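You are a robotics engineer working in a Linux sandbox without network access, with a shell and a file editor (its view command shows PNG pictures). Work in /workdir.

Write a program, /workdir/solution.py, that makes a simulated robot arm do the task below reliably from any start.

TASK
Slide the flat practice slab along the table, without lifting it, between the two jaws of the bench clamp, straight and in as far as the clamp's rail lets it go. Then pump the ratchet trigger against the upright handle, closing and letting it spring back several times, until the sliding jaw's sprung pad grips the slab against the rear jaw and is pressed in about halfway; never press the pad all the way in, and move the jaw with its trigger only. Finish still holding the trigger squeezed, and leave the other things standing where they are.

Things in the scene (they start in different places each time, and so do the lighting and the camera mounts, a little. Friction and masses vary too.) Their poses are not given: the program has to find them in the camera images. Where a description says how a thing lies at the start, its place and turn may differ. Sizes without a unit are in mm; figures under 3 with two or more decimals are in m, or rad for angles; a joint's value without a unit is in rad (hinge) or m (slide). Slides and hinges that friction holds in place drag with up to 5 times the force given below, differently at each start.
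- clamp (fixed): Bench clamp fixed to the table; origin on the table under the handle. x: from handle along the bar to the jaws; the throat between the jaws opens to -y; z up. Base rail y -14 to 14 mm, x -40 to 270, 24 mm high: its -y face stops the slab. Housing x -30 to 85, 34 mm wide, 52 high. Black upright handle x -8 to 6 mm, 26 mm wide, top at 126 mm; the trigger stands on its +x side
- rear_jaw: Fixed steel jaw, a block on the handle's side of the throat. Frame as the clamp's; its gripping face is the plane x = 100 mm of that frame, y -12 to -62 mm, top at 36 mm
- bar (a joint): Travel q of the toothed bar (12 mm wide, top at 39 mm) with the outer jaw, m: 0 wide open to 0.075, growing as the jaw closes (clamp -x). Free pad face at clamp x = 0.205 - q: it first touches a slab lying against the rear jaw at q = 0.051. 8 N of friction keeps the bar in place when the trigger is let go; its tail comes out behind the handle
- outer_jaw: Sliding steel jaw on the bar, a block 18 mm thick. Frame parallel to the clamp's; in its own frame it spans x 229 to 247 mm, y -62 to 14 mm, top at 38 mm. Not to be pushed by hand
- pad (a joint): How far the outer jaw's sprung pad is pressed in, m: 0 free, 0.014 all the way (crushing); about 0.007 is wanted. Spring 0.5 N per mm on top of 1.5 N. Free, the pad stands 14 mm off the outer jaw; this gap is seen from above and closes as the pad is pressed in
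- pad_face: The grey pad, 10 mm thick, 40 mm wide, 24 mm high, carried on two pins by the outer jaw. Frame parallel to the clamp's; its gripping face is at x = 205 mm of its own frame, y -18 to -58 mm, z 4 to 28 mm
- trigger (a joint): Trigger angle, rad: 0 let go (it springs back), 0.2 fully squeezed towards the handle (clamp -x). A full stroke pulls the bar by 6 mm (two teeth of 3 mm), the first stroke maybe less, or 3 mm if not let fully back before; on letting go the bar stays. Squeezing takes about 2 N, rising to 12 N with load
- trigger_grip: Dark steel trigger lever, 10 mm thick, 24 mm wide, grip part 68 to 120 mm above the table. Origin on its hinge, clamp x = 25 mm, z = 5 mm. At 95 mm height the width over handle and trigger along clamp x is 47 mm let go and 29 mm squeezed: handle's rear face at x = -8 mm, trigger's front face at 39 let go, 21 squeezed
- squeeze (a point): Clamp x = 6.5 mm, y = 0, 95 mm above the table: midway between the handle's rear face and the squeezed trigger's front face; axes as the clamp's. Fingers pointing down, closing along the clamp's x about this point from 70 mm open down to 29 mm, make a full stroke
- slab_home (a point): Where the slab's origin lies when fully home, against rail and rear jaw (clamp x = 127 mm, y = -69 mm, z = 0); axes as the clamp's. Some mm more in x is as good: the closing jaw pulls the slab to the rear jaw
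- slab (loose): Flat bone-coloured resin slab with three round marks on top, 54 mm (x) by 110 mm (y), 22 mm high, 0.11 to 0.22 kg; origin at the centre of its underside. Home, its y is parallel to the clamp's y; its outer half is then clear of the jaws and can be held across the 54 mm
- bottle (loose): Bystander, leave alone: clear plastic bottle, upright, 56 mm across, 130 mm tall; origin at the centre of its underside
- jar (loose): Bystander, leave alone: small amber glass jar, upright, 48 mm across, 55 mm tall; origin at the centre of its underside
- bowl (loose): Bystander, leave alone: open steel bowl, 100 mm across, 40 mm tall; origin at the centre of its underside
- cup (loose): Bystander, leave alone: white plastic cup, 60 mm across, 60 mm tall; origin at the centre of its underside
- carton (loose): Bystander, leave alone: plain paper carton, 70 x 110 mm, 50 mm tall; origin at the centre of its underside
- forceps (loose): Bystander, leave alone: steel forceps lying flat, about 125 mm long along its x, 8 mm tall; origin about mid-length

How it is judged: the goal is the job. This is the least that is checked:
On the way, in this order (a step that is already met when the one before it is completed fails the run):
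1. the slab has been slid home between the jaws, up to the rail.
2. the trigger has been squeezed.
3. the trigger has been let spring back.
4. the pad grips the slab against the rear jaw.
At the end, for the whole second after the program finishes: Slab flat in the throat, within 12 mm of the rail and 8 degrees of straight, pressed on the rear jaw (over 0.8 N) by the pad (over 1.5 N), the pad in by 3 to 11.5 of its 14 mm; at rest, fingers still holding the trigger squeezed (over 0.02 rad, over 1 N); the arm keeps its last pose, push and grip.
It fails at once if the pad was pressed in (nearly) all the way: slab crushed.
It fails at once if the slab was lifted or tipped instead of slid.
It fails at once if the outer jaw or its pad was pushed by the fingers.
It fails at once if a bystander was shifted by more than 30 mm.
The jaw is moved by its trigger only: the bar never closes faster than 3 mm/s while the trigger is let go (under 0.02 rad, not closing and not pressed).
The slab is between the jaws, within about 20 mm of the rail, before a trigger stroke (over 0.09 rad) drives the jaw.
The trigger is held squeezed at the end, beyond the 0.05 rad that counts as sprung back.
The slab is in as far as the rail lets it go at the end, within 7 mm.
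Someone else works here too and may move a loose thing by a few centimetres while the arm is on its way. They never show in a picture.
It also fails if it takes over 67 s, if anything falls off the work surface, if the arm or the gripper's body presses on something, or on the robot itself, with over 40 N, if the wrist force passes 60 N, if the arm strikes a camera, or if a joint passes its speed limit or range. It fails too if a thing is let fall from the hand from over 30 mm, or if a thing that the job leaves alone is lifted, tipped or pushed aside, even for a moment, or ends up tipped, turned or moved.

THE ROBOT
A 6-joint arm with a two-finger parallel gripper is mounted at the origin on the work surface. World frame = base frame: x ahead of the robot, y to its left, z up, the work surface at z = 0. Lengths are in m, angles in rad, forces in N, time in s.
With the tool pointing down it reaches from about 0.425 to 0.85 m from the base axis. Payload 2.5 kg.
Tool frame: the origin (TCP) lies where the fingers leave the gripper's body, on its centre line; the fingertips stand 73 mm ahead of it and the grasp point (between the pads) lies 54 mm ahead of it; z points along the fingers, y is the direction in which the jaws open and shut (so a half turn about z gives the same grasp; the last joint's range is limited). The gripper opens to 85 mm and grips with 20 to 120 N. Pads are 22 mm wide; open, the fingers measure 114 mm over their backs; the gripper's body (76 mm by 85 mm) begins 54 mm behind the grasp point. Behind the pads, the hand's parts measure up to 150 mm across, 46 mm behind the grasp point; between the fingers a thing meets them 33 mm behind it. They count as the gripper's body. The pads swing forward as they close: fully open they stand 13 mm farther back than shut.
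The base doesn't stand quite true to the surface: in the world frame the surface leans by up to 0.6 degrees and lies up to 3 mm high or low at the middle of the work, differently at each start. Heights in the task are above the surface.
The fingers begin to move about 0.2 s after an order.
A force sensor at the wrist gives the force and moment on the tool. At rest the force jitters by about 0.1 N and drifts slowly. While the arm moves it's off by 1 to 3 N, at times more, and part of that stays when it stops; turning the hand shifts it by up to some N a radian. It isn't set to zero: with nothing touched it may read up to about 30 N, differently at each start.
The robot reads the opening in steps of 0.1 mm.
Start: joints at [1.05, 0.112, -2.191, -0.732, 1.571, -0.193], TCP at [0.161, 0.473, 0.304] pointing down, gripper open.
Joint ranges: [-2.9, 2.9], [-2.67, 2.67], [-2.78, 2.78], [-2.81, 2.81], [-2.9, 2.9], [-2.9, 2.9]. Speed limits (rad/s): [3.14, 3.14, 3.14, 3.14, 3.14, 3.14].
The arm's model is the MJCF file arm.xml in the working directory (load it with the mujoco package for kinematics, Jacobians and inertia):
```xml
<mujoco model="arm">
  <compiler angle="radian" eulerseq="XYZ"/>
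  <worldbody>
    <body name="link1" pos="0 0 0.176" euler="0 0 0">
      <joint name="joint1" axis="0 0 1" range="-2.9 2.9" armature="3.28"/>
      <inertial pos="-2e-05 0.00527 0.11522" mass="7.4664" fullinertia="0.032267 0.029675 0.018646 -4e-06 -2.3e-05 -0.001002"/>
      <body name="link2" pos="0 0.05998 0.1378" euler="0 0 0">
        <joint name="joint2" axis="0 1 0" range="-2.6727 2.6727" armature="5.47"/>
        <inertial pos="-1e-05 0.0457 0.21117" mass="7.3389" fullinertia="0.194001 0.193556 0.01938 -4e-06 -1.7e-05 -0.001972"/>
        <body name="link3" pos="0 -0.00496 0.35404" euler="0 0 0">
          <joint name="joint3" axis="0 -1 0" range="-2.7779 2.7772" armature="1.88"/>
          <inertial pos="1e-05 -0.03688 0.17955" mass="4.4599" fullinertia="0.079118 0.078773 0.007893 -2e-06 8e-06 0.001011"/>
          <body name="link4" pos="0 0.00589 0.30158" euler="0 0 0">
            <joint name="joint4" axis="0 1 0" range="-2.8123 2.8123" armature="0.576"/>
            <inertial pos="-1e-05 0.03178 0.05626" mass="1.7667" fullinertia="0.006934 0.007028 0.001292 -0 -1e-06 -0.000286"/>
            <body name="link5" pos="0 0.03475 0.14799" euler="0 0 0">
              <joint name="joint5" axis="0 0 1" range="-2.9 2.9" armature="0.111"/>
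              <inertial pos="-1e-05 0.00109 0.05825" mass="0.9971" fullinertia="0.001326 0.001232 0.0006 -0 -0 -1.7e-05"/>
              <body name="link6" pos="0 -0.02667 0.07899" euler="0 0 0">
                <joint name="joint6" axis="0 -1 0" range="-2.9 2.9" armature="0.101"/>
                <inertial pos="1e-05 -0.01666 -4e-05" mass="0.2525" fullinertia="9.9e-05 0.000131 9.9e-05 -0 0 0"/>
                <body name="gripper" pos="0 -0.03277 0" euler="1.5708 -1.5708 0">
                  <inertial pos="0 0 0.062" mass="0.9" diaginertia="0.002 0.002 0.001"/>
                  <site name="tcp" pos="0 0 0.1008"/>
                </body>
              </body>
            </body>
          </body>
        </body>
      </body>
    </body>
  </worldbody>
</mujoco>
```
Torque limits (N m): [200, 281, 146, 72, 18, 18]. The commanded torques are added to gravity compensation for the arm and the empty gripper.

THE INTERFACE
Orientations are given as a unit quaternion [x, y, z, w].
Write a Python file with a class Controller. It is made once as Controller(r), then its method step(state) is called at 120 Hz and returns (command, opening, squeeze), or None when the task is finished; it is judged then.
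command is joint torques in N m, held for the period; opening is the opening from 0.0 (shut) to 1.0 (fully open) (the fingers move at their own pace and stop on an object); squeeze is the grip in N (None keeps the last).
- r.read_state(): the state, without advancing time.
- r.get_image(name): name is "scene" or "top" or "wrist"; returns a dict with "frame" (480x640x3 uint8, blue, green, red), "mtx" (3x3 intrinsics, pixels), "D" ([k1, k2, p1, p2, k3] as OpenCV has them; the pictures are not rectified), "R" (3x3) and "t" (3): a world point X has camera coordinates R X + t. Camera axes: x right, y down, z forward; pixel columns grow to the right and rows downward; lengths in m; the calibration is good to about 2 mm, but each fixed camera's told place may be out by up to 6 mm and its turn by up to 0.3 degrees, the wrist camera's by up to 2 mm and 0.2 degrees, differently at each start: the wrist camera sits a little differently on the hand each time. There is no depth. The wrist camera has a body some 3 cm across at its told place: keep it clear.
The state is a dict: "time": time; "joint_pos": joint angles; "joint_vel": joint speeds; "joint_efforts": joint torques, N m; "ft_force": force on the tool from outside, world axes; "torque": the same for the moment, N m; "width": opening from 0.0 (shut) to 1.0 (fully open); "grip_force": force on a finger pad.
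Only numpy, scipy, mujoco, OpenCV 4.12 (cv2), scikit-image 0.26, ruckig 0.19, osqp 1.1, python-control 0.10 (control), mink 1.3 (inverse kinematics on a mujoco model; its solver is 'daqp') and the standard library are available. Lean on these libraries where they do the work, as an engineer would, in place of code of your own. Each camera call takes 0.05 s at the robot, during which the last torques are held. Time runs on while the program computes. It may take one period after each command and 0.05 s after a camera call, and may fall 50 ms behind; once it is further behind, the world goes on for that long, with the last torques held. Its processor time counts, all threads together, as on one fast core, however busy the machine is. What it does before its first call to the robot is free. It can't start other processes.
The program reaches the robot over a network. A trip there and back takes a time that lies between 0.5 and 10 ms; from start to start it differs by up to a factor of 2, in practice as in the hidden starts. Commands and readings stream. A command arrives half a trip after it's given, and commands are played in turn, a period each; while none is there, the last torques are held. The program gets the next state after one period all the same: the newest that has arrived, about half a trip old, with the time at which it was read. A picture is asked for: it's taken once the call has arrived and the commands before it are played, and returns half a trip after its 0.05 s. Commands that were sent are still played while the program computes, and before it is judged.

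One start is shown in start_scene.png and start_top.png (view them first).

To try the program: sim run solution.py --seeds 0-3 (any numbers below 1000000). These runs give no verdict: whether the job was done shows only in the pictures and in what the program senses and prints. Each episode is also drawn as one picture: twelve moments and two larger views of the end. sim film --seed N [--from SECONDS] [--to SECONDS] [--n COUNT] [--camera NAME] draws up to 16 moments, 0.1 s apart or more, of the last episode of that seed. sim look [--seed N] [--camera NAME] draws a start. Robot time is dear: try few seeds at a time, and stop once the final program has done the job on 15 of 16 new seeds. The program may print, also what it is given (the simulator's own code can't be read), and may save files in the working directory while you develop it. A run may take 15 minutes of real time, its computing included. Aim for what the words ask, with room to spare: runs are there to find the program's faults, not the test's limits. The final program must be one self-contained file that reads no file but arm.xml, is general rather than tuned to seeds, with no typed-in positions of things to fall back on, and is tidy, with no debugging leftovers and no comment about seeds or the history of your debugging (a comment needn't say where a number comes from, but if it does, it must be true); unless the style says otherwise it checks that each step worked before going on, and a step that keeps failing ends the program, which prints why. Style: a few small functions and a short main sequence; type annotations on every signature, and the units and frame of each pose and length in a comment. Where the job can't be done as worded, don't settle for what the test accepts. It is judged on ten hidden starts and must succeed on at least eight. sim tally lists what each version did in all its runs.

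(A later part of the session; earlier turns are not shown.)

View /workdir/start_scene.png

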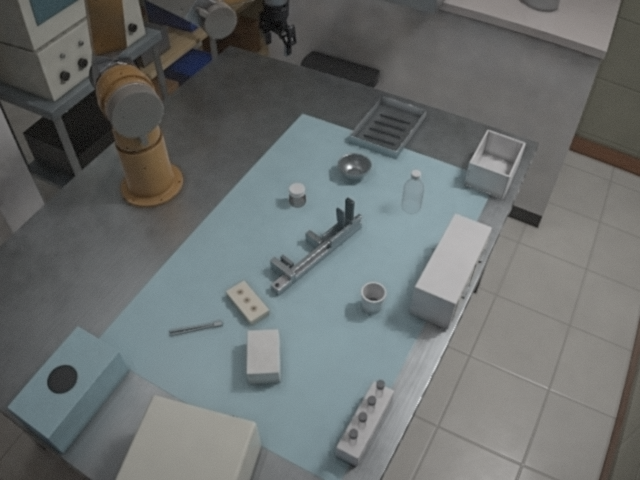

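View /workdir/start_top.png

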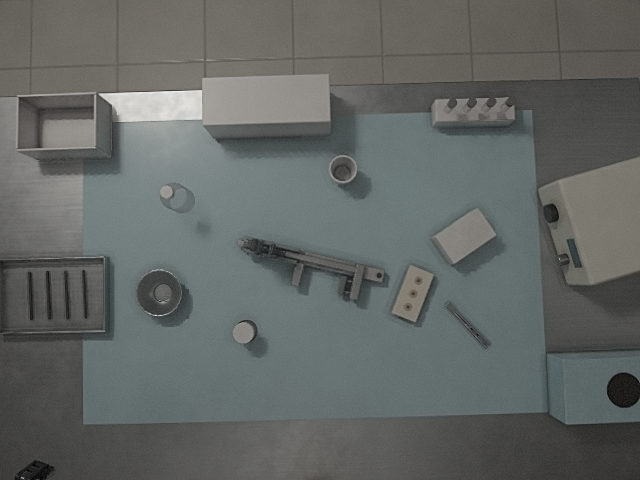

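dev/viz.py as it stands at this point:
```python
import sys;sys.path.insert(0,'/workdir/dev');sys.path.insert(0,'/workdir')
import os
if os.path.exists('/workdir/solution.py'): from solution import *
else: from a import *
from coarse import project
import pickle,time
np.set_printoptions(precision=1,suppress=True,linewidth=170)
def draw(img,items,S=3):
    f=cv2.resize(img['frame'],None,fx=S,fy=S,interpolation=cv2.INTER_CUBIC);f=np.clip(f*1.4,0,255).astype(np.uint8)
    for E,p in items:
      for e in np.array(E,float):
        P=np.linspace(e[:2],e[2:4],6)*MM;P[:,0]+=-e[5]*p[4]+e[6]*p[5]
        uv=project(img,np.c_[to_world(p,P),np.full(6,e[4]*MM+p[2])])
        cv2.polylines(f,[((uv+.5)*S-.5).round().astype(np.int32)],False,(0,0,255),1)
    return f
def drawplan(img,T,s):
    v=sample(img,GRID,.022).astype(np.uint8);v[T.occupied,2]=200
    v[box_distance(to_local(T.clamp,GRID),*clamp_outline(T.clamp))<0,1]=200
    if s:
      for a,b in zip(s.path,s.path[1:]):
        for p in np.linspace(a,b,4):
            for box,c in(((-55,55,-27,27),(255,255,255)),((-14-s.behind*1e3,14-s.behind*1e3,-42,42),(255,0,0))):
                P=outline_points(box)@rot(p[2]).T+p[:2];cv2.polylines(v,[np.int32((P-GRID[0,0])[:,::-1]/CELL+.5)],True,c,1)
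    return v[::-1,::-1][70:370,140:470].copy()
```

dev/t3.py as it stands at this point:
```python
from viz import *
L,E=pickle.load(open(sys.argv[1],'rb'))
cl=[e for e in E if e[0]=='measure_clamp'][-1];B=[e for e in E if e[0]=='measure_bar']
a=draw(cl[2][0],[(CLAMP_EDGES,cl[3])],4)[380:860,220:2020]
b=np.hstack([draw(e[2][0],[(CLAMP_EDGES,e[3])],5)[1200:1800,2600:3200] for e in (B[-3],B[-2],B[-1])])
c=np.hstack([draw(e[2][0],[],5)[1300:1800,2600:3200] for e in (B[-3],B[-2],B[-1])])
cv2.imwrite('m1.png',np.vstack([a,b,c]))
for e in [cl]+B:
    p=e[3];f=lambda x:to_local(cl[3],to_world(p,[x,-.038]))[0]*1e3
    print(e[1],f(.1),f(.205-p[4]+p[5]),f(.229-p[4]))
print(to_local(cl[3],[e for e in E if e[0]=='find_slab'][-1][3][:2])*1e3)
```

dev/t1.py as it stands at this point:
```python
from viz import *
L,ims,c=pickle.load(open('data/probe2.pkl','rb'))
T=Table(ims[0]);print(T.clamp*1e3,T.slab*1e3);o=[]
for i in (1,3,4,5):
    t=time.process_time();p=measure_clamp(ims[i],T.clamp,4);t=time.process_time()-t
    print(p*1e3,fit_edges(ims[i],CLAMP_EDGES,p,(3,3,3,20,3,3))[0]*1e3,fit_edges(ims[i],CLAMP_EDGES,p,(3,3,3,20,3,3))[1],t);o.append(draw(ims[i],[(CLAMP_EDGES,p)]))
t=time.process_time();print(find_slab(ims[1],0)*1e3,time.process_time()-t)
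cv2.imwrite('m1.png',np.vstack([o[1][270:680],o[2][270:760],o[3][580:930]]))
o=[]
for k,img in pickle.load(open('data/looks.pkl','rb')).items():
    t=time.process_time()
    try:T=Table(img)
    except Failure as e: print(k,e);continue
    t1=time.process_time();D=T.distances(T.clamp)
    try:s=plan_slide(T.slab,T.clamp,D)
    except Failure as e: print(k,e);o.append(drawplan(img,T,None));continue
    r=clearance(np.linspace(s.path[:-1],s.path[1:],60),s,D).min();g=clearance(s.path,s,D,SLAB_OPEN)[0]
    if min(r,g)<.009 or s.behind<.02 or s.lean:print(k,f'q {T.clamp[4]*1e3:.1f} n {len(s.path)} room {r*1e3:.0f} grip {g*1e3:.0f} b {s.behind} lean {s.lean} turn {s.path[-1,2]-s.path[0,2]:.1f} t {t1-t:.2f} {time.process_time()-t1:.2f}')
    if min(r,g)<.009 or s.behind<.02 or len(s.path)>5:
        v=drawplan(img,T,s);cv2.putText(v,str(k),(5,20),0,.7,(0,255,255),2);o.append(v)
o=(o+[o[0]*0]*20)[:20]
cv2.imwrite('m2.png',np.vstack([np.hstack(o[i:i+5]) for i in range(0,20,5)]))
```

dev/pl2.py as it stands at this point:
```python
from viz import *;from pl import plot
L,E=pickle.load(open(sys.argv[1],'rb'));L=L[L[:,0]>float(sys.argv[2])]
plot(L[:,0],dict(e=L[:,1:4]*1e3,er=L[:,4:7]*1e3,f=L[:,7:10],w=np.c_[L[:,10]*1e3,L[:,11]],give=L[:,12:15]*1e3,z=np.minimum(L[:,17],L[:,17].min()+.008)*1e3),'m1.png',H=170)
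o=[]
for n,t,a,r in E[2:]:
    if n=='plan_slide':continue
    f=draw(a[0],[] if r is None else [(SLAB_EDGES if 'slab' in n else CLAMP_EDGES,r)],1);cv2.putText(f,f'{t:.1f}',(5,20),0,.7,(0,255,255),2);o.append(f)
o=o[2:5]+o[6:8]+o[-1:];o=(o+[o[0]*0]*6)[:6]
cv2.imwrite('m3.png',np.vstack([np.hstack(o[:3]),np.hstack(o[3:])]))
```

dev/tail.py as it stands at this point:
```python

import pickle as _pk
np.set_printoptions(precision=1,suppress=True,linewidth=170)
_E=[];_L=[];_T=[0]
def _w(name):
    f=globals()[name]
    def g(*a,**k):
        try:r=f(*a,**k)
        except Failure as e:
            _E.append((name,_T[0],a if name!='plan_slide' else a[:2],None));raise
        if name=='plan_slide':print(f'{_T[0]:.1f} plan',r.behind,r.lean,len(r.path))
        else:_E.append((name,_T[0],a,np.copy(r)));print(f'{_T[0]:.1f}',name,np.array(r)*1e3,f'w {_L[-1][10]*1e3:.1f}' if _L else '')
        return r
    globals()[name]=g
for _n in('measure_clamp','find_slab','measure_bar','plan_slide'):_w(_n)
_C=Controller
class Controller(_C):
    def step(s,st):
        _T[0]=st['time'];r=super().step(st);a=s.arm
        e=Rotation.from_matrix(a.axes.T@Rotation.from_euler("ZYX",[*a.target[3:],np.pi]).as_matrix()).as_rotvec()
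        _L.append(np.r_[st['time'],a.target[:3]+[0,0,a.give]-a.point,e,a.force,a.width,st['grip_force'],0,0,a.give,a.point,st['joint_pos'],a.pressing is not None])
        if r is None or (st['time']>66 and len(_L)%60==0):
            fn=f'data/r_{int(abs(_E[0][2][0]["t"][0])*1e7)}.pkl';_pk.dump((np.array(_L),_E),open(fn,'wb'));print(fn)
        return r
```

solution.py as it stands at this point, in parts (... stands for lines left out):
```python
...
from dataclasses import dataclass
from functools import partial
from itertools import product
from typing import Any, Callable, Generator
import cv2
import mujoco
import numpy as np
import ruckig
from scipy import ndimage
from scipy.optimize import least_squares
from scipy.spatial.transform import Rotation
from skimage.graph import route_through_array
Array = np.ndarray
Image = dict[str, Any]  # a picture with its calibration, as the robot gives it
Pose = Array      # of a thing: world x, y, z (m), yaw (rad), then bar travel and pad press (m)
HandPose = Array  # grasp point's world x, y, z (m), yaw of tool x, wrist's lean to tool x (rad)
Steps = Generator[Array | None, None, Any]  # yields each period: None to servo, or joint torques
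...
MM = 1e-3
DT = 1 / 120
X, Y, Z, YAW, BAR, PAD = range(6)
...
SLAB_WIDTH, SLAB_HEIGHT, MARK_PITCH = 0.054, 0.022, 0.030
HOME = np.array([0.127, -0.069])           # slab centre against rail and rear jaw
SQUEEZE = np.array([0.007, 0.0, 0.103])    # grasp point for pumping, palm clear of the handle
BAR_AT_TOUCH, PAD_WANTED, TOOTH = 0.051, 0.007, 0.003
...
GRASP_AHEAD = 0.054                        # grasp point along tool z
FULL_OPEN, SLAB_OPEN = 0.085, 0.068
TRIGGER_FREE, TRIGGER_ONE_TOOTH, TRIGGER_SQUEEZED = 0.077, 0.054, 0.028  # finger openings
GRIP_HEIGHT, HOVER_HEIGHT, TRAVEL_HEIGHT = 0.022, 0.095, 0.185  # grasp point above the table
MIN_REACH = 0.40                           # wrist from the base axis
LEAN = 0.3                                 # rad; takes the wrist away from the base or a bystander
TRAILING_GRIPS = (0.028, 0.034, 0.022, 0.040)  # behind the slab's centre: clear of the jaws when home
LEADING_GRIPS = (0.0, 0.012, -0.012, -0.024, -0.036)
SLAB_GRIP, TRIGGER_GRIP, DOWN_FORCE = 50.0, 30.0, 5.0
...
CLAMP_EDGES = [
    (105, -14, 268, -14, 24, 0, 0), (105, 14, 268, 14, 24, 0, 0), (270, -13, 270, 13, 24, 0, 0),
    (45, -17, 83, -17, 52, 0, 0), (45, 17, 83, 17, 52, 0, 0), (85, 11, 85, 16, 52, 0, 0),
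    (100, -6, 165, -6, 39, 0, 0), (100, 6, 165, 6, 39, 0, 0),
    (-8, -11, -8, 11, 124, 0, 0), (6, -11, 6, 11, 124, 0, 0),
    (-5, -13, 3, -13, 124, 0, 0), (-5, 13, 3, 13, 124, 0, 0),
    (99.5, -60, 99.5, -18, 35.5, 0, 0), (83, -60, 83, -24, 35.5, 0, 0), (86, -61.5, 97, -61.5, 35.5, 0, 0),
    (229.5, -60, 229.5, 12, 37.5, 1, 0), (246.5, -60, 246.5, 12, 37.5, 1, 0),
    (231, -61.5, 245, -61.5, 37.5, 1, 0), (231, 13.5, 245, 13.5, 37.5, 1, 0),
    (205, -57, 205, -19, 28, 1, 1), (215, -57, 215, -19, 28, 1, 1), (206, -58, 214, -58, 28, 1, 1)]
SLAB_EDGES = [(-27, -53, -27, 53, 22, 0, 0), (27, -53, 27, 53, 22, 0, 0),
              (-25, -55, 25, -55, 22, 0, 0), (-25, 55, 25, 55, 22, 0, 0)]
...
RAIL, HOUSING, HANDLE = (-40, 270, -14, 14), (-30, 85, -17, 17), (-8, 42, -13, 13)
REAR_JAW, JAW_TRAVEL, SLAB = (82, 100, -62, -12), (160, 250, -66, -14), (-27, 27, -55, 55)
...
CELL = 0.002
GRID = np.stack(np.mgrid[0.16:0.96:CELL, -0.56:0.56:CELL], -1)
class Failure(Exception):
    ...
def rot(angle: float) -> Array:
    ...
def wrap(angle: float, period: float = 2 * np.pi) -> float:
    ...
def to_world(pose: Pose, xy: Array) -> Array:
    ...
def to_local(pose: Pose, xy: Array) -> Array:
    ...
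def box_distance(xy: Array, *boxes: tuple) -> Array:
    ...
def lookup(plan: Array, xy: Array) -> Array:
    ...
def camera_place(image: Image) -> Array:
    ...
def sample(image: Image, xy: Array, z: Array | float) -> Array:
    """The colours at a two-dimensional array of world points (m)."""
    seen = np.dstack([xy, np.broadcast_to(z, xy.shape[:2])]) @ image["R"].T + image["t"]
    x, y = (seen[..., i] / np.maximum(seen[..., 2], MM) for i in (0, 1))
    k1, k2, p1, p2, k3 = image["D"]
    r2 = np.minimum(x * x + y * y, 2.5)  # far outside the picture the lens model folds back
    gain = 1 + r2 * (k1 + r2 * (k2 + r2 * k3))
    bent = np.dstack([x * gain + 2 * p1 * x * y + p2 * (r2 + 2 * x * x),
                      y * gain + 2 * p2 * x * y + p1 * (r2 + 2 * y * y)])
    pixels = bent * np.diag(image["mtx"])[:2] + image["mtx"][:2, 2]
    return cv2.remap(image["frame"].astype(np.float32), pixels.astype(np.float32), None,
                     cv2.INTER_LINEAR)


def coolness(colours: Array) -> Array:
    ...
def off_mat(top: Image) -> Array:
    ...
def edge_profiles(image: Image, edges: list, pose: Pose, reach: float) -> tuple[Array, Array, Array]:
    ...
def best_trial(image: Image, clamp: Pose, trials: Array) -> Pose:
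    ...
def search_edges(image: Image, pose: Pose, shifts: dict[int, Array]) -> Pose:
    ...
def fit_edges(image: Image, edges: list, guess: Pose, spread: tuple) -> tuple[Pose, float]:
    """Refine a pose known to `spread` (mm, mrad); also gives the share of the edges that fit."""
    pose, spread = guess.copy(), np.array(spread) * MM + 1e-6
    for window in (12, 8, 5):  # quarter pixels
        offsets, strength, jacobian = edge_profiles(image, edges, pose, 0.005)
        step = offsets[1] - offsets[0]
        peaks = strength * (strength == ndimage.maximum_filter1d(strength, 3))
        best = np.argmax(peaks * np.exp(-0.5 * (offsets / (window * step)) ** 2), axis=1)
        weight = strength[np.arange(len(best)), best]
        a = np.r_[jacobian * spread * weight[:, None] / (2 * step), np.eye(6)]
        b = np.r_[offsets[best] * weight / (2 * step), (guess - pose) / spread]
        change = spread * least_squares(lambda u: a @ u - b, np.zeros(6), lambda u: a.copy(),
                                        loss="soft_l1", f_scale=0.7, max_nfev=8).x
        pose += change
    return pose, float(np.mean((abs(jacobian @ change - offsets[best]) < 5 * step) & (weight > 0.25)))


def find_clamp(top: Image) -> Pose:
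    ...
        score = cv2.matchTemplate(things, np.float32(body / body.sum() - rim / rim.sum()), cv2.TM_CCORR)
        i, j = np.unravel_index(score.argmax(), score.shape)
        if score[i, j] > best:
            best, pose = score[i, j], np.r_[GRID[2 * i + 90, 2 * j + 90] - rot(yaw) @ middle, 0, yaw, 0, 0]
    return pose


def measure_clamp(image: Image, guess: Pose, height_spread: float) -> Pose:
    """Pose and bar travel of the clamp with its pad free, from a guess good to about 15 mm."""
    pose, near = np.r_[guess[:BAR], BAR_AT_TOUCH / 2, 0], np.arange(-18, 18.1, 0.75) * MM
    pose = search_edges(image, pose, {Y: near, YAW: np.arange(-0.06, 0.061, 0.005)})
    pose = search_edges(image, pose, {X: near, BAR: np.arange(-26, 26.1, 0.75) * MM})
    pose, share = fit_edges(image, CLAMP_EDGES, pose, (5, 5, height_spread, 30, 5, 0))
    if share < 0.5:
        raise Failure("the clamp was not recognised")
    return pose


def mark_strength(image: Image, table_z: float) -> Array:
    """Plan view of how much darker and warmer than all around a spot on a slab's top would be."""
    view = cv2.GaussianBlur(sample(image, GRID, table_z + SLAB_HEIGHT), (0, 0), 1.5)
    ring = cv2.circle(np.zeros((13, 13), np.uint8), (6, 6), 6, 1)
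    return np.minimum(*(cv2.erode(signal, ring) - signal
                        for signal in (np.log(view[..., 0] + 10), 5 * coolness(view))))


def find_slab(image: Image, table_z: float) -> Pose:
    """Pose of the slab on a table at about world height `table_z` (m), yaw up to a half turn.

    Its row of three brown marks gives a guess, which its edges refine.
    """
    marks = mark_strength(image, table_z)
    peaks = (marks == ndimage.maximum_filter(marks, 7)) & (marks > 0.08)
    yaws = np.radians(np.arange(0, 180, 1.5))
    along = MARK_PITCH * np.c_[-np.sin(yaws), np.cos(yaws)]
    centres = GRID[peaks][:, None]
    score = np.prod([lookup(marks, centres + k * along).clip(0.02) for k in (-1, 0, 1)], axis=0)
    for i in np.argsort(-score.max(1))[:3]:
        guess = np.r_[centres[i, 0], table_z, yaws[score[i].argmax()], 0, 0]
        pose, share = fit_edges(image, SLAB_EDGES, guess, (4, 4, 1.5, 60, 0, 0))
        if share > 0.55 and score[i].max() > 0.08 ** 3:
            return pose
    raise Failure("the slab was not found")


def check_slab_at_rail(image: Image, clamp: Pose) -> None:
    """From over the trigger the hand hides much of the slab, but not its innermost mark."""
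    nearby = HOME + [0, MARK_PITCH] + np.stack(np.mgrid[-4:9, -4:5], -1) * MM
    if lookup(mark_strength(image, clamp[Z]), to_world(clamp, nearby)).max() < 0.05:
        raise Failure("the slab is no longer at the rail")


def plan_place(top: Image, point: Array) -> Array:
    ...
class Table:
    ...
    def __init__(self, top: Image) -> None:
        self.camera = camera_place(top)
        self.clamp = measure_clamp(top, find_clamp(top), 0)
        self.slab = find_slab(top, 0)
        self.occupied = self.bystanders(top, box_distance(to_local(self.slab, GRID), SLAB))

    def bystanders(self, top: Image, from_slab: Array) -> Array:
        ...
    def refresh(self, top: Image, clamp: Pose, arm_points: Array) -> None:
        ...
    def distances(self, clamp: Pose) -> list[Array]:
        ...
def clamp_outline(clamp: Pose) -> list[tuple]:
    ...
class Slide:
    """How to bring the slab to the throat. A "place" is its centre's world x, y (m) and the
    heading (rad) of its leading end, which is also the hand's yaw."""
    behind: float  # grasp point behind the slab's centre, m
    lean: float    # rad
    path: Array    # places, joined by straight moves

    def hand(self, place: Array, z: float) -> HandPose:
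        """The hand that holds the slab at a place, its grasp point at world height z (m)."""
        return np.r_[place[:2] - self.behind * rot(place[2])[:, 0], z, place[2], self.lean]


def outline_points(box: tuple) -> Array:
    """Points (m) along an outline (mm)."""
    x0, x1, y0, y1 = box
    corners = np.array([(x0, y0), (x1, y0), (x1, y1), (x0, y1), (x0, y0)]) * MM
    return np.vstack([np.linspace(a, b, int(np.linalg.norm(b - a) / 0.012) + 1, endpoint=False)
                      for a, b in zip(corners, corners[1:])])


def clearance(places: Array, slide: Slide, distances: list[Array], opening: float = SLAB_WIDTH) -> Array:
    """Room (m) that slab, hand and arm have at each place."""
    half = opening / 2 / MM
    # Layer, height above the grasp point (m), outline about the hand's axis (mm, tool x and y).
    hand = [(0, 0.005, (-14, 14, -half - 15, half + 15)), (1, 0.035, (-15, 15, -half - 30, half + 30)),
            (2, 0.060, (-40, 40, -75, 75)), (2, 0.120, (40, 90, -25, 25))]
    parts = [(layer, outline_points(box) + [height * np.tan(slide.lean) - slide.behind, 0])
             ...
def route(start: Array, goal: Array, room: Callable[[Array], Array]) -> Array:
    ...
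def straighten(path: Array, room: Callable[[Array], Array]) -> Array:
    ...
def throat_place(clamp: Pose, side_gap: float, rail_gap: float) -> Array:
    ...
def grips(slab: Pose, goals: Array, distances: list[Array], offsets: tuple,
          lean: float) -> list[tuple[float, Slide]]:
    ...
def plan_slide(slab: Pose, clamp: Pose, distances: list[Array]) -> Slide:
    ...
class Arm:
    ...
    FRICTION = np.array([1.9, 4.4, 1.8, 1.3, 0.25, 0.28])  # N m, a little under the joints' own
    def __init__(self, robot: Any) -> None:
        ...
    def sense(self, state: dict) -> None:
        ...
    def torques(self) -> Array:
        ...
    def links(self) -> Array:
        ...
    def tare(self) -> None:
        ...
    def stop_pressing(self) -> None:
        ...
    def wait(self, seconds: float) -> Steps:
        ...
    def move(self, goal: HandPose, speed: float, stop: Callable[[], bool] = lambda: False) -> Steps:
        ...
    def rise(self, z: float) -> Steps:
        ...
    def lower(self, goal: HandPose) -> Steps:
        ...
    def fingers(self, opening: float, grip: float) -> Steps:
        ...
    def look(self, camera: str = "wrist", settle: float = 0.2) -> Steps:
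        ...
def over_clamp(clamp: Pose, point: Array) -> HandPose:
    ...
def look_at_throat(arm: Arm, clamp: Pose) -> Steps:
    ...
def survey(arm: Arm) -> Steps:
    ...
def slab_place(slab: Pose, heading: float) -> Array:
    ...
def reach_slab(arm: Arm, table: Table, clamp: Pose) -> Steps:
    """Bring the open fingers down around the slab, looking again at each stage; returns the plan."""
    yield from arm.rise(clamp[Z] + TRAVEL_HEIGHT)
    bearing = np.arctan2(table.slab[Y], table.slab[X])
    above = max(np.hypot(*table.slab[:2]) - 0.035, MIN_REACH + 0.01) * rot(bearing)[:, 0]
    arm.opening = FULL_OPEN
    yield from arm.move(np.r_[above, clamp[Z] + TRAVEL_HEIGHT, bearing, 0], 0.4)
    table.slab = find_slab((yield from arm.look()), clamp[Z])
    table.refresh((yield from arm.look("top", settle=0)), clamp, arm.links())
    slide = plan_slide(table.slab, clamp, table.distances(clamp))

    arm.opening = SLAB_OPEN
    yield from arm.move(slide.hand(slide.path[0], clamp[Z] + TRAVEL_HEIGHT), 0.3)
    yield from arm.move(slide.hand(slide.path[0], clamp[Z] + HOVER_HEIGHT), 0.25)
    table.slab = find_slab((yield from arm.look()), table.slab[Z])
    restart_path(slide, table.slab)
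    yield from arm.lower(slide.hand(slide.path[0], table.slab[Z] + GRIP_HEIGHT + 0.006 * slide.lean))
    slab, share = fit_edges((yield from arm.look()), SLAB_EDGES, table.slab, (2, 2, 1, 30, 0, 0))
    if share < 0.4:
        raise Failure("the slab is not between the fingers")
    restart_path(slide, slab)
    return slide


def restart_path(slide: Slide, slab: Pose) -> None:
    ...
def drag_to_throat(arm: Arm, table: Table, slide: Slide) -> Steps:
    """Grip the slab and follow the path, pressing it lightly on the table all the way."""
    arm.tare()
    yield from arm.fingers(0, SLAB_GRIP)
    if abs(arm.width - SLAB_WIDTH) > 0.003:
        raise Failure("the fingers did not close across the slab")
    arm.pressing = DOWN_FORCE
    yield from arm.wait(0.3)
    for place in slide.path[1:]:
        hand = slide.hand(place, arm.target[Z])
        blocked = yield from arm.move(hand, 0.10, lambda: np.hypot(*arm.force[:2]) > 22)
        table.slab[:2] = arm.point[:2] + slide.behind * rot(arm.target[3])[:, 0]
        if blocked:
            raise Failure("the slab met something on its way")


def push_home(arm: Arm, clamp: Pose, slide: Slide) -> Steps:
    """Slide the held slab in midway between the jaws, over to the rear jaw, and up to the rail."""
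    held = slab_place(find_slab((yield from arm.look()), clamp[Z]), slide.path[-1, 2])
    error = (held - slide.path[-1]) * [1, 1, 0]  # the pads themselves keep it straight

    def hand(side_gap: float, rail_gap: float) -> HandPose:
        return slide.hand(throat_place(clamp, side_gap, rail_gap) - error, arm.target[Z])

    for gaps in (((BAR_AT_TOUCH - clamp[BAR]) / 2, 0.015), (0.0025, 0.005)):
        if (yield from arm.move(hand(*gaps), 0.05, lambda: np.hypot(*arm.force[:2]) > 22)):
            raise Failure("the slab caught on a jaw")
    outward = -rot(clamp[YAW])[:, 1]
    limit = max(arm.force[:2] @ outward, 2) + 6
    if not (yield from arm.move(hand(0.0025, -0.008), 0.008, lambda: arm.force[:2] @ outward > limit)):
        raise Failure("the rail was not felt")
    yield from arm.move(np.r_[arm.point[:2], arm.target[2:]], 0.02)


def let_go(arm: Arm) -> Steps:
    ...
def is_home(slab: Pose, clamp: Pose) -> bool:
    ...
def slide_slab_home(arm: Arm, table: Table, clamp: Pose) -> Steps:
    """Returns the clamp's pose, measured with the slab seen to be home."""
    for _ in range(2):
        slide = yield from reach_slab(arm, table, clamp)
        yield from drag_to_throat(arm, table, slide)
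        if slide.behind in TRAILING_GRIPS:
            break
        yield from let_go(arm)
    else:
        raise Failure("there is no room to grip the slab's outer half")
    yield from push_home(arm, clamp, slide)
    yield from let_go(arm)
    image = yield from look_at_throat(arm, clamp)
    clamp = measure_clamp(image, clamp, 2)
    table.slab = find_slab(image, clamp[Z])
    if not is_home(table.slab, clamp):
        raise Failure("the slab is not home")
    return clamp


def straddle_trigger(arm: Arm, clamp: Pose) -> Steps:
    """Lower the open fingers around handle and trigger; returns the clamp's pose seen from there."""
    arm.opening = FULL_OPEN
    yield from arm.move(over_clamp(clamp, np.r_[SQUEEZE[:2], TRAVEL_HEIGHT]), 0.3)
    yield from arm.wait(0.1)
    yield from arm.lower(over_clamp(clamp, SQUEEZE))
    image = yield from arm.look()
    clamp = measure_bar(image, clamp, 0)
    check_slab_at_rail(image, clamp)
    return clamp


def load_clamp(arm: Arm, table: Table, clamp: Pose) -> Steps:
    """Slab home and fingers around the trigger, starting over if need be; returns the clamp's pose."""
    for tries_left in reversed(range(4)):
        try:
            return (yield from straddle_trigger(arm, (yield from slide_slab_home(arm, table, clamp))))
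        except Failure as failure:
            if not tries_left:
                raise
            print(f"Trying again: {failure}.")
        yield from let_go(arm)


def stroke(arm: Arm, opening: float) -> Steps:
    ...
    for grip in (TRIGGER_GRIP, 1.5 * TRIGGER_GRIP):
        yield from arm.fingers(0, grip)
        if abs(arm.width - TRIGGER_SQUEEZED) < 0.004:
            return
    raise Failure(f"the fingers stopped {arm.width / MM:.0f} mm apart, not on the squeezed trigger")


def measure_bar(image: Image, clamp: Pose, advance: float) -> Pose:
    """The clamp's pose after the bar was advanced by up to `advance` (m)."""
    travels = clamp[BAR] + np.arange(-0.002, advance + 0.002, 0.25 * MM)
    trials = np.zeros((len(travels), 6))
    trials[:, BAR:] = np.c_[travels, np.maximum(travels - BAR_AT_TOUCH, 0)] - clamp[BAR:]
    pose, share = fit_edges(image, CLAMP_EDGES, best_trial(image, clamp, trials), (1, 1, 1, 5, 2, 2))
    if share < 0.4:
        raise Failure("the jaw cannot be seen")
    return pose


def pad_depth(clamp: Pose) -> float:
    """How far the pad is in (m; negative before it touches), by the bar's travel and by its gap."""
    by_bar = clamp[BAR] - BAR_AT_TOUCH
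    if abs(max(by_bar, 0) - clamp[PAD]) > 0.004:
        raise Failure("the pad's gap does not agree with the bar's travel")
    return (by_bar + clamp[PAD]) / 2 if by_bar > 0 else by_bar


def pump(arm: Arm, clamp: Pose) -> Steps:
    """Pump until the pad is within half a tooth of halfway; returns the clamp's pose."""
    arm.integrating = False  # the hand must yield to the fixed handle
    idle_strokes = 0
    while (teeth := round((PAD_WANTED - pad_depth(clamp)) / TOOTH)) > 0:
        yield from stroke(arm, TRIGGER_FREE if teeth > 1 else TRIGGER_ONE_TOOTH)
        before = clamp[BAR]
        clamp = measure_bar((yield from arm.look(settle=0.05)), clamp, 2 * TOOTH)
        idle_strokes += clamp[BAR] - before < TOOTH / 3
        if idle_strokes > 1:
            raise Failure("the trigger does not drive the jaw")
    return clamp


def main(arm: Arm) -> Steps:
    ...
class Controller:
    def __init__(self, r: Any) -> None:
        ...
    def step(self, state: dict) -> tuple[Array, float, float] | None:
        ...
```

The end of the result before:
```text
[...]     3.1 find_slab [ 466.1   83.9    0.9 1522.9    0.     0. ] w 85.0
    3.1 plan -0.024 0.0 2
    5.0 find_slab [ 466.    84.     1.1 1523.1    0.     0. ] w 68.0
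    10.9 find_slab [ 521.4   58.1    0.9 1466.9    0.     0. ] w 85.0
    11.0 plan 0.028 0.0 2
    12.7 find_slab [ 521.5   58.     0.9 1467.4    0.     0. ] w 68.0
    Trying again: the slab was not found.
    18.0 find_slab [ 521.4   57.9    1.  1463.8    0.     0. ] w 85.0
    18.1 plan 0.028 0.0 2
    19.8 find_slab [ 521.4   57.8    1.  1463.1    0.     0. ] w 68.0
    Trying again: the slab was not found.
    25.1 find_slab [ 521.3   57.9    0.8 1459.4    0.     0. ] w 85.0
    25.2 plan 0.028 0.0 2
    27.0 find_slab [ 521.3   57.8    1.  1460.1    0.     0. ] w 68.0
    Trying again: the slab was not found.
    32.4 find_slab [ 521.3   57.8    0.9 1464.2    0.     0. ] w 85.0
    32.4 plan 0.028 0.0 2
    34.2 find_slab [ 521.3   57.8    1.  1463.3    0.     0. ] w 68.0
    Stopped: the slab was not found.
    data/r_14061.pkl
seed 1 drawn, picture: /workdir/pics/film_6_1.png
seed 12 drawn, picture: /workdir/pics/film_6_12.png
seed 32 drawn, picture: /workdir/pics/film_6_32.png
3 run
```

```bash
cd /workdir; cat > dev/t4.py <<'E'
from viz import *
np.set_printoptions(precision=3)
o=[]
for fn in ('515226','14061'):
    L,E=pickle.load(open(f'data/r_{fn}.pkl','rb'))
    e=[e for e in E if e[3] is None][0];img,z=e[2];o.append(img['frame'])
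    m=mark_strength(img,z);pk=(m==ndimage.maximum_filter(m,7))&(m>.03);print(np.c_[GRID[pk],m[pk]])
cv2.imwrite('m2.png',np.hstack(o))
E
python dev/t4.py; python dev/t3.py data/r_248867.pkl
```

View /workdir/m2.png

View /workdir/m1.png

```text
[[ 0.528 -0.272  0.053]
 [ 0.604 -0.124  0.184]
 [ 0.632 -0.118  0.129]]
[[ 0.402 -0.056  0.06 ]
 [ 0.492  0.06   0.306]
 [ 0.552  0.054  0.247]]
18.45 100.0 171.57017128979075 195.5701710038471
21.2917 100.04229328273348 173.8300062178595 197.9920093983052
22.3583 100.32988574641743 168.4926213150601 192.16928323619078
23.7167 100.39462371034753 162.38685070076477 186.51746044170125
25.0583 100.76221975758645 156.8840625299172 180.6478039693976
26.4083 101.46522525343114 156.74359334912987 173.84071895100286
[128.6 -69. ]
```

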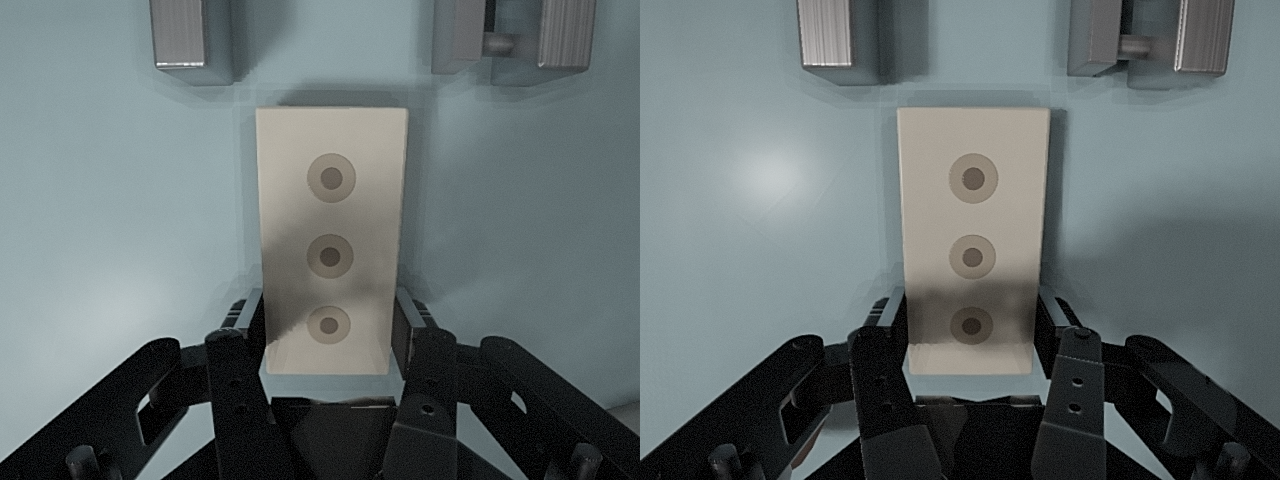

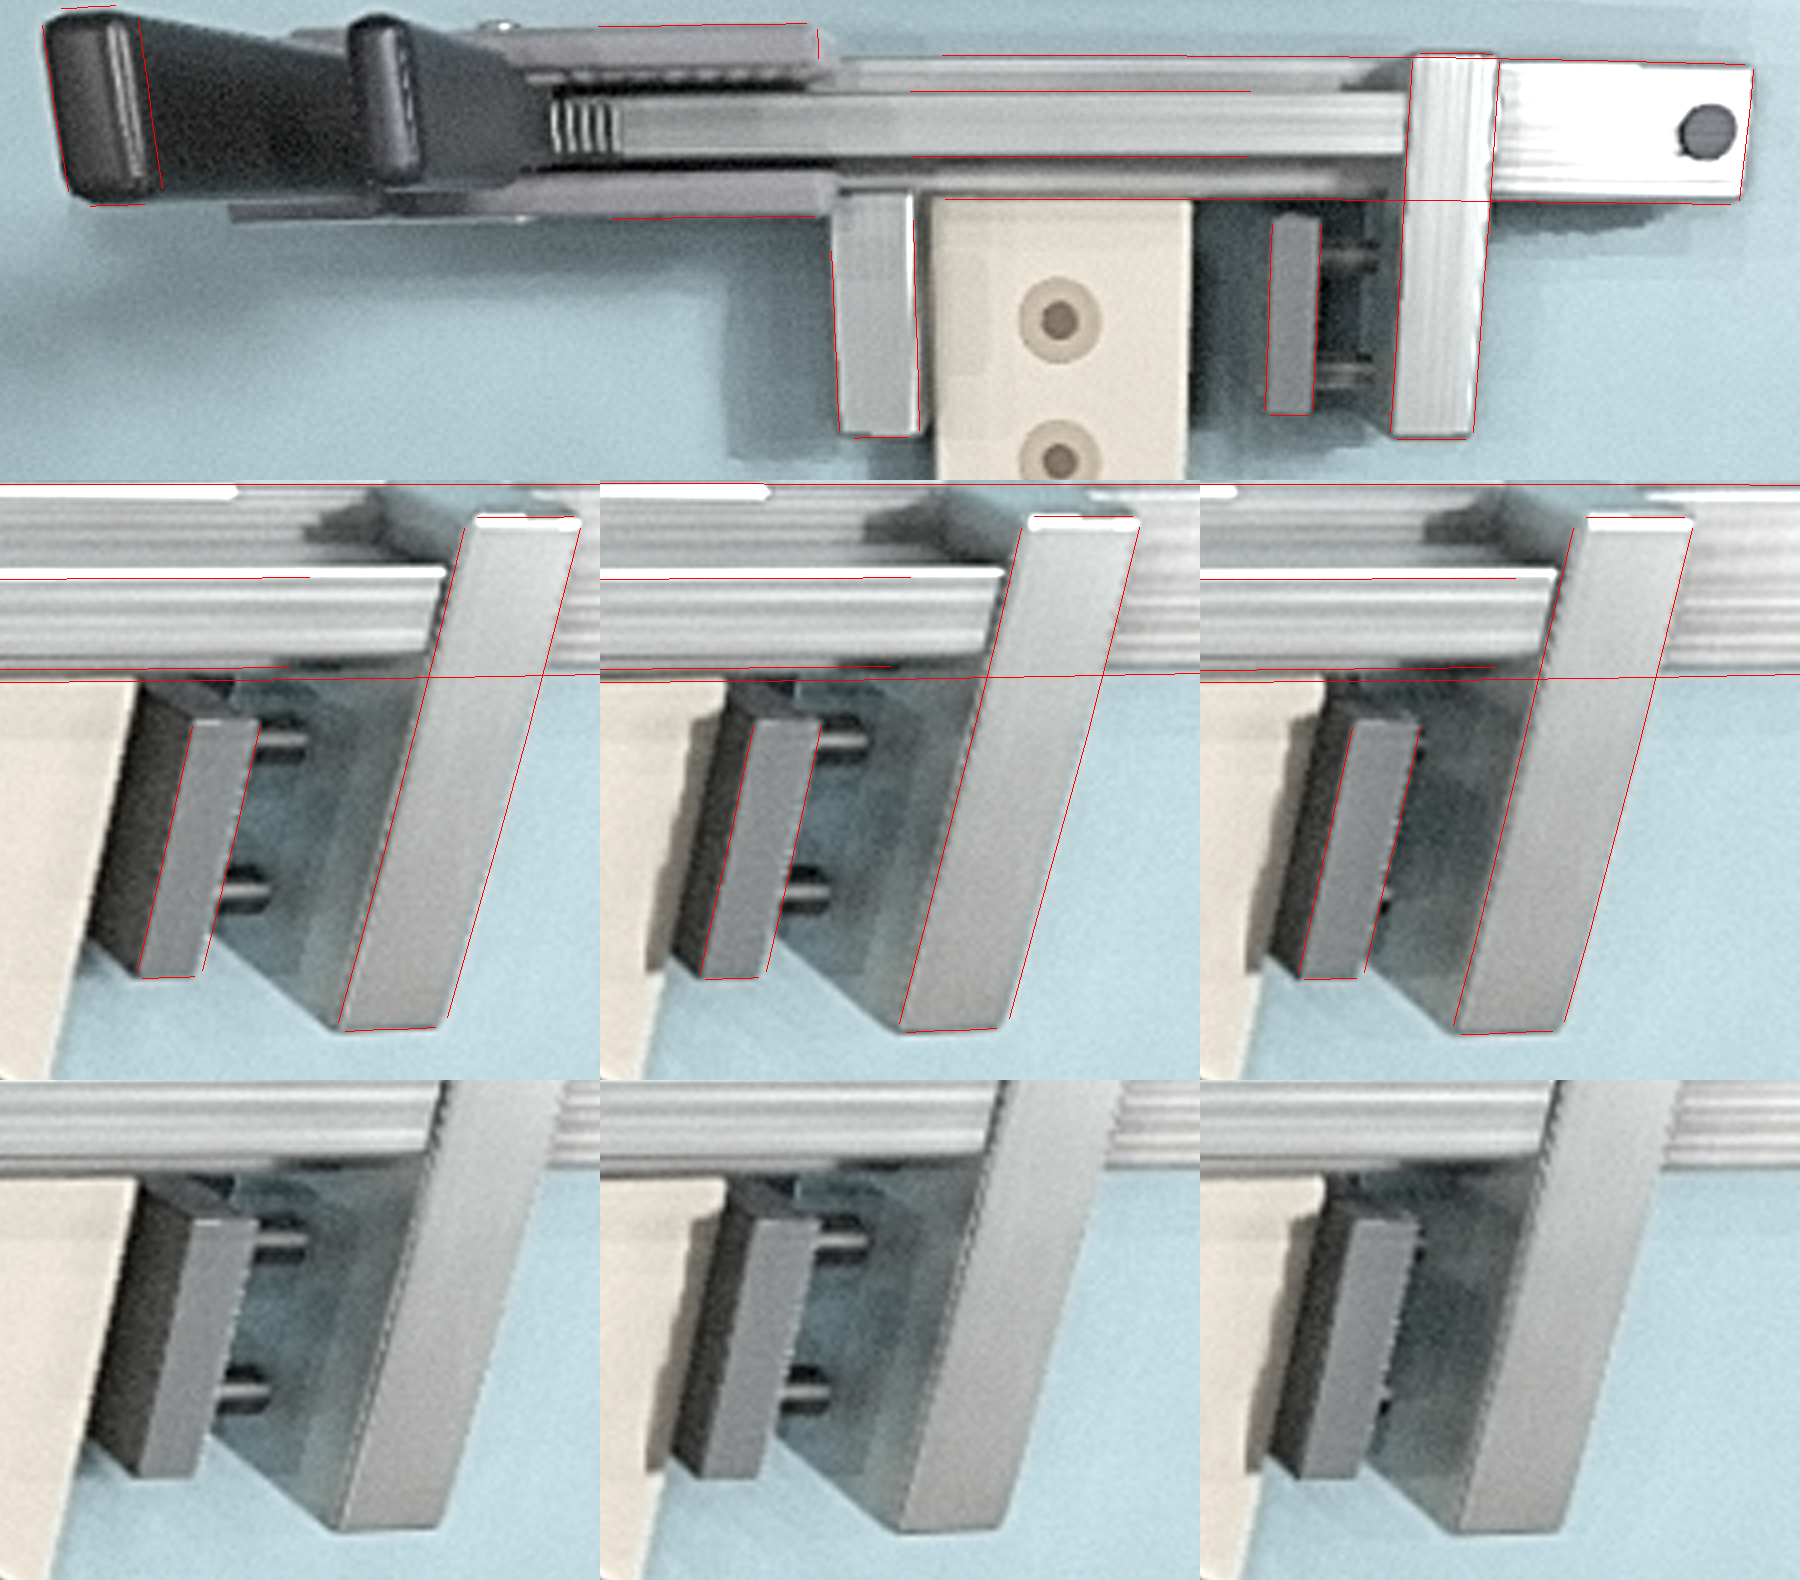

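```bash
cd /workdir; python - <<'E'
s=open('solution.py').read()
def R(a,b):
    global s
    assert a in s,a
    s=s.replace(a,b)
def F(a,b,new):
    global s
    i=s.index(a);j=s.index(b,i);s=s[:i]+new+s[j:]
F("def mark_strength","def find_slab",'''def mark_strength(image: Image, table_z: float) -> Array:
    """Plan view of how much darker and warmer than its surroundings a spot on the slab would be.

    Opposite neighbours are averaged, which cancels the soft edge of a shadow.
    """
    view = cv2.GaussianBlur(sample(image, GRID, table_z + SLAB_HEIGHT), (0, 0), 1.3)
    signals = np.array([np.log(view[..., 0] + 10), 5 * coolness(view)])
    around = [(np.roll(signals, shift, (1, 2)) + np.roll(signals, -shift, (1, 2))) / 2
              for shift in np.array([(5, 0), (4, 4), (0, 5), (-4, 4)])]
    return np.min(around - signals, axis=(0, 1))


''')
R("def check_slab_at_rail",'''def track_slab(image: Image, guess: Pose) -> Pose:
    """Pose of the slab between the fingers, where the hand may hide one end."""
    pose, share = fit_edges(image, SLAB_EDGES, guess, (3, 3, 1, 30, 0, 0))
    if share < 0.4:
        raise Failure("the slab is not where it should be between the fingers")
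    return pose


def check_slab_at_rail''')
R("for window in (12, 8, 5)","for window in (14, 8, 5)")
F("    slab, share = fit_edges((yield","    return slide","    restart_path(slide, track_slab((yield from arm.look()), table.slab))\n")
R("""        table.slab[:2] = arm.point[:2] + slide.behind * rot(arm.target[3])[:, 0]
""","""        table.slab = slide.slab(np.r_[arm.point, arm.target[3:]])
""")
F("    def hand(self, place","def outline_points",'''    def hand(self, place: Array, z: float) -> HandPose:
        """The hand that holds the slab at a place, its grasp point at world height z (m)."""
        return np.r_[place[:2] - self.behind * rot(place[2])[:, 0], z, place[2], self.lean]

    def height(self) -> float:
        """The grasp point's height above the table (m); a leaning finger has one corner lower."""
        return GRIP_HEIGHT + 0.006 * self.lean

    def slab(self, hand: HandPose) -> Pose:
        """The pose of the slab that the hand holds."""
        centre = hand[:2] + self.behind * rot(hand[YAW])[:, 0]
        return np.r_[centre, hand[Z] - self.height(), hand[YAW] - np.pi / 2, 0, 0]


''')
R("table.slab[Z] + GRIP_HEIGHT + 0.006 * slide.lean","table.slab[Z] + slide.height()")
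R("def push_home(arm: Arm, clamp","def push_home(arm: Arm, slab: Pose, clamp")
R("push_home(arm, clamp","push_home(arm, table.slab, clamp")
R("find_slab((yield from arm.look()), clamp[Z]), slide.path[-1, 2])","track_slab((yield from arm.look()), slab), slide.path[-1, 2])")
F("    clamp = measure_bar(image, clamp, 0)","def load_clamp",'''    # The bar's travel was read from straight above: a difference now is this slanting view's error.
    error = clamp[BAR] - measure_bar(image, clamp, -0.005, 0.005)[BAR]
    clamp = np.r_[to_world(clamp, [error, 0]), clamp[Z:]]
    check_slab_at_rail(image, clamp)
    return clamp


''')
F("def measure_bar","def pad_depth","")
R("def mark_strength",'''def measure_bar(image: Image, clamp: Pose, least: float, most: float) -> Pose:
    """The clamp's pose with bar and pad read anew, the bar having advanced `least` to `most` (m)."""
    travels = clamp[BAR] + np.arange(least, most, 0.25 * MM)
    trials = np.zeros((len(travels), 6))
    trials[:, BAR:] = np.c_[travels, np.maximum(travels - BAR_AT_TOUCH, 0)] - clamp[BAR:]
    moving = [edge for edge in CLAMP_EDGES if edge[5] and edge[0] == edge[2]]
    pose, share = fit_edges(image, moving, best_trial(image, clamp, trials), (0, 0, 0, 0, 2, 2))
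    if share < 0.15:
        raise Failure("the sliding jaw cannot be seen")
    return pose


def mark_strength''')
R("error = clamp[BAR] - measure_bar(image, clamp, -0.005, 0.005)[BAR]","seen = measure_bar(image, clamp, -0.005, 0.005)\n    error = clamp[BAR] - seen[BAR] + seen[PAD]")
R("clamp, 2 * TOOTH)","clamp, -0.002, 2 * TOOTH + 0.002)")
R("pixels.astype(np.float32), None,\n                     cv2.INTER_LINEAR)","pixels.astype(np.float32), None,\n                     cv2.INTER_LINEAR, borderMode=cv2.BORDER_REPLICATE)")
open('solution.py','w').write(s)
E
sed -i "s/'measure_bar','plan_slide'/'measure_bar','track_slab','plan_slide'/" dev/tail.py
cat > dev/t5.py <<'E'
from viz import *
import glob
for fn in sorted(glob.glob('data/r_*.pkl')):
    L,E=pickle.load(open(fn,'rb'));print(fn);w=[]
    for n,t,a,r in E:
        if n=='find_slab':
            p=find_slab(*a);w.append(lookup(mark_strength(*a),to_world(p,[[0,-.03],[0,0],[0,.03]])).min()*100)
    print(' weakest marks',np.array(w))
    c=[e for e in E if e[0]=='measure_clamp'][-1][3];B=[e for e in E if e[0]=='measure_bar']
    if not B:continue
    seen=measure_bar(B[0][2][0],c,-.005,.005);err=c[4]-seen[4]+seen[5];c=np.r_[to_world(c,[err,0]),c[2:]];print(' q0',c[4]*1e3,err*1e3)
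    for e in B[1:]:
        c=measure_bar(e[2][0],c,-.002,.008);print('  ',c[4:]*1e3);check_slab_at_rail(e[2][0],c)
E
python dev/t5.py; python dev/t1.py | grep -v ' q '; python dev/pl2.py data/r_248867.pkl 5
```

View /workdir/m1.png

```text
data/r_14061.pkl
 weakest marks [28.3 28.5 29.1 28.2 26.4 23.8 27.9 27.4 24.  28.2 26.3 24.4 28.7 25.9 25.7]
data/r_248867.pkl
 weakest marks [26.3 26.9 29.3 28.1 29.7]
 q0 33.429828996152914 1.188054428227801
   [39.9  0.8]
   [45.3  0.3]
   [51.1  0.6]
   [57.7  7.2]
data/r_387644.pkl
 weakest marks [27.1 29.4 27.6 27.9 20.2 29.1]
 q0 25.78049490316577 1.4174239075549444
   [32.8  0.7]
   [38.7  0.7]
   [44.8  0.7]
   [48.8 -0.4]
   [56.5  7.5]
data/r_515226.pkl
[  662.2    24.6    -0.  -1866.7    27.8    -0. ] [ 459.8   53.8    0.2 1541.3    0.     0. ]
[  661.4    23.8    -4.4 -1861.2    25.7    -0. ] [  661.3    23.8    -4.6 -1860.8    25.4    -0.3] 0.7922077922077922 0.10222635199999996
[  660.3    26.3     0.7 -1862.2    26.5     0. ] [  660.3    26.3     0.8 -1862.     26.6     0. ] 0.8571428571428571 0.10759109700000002
[  660.2    26.7    -0.9 -1858.6    25.8     0. ] [  660.     26.9    -0.6 -1857.5    25.8     0.2] 0.7792207792207793 0.133833981
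[  658.7    25.     -0.9 -1858.5    26.8     0. ] [  659.2    24.9    -0.4 -1860.9    27.2     0.5] 0.8701298701298701 0.10264678699999985
[ 457.6   52.9    3.1 1541.7    0.     0. ] 0.07380421000000004
28 there is no clear way to slide the slab to the throat
40 there is no clear way to slide the slab to the throat
Traceback (most recent call last):
  File "/workdir/dev/t5.py", line 7, in <module>
    p=find_slab(*a);w.append(lookup(mark_strength(*a),to_world(p,[[0,-.03],[0,0],[0,.03]])).min()*100)
  File "/workdir/solution.py", line 276, in find_slab
    raise Failure("the slab was not found")
solution.Failure: the slab was not found
```

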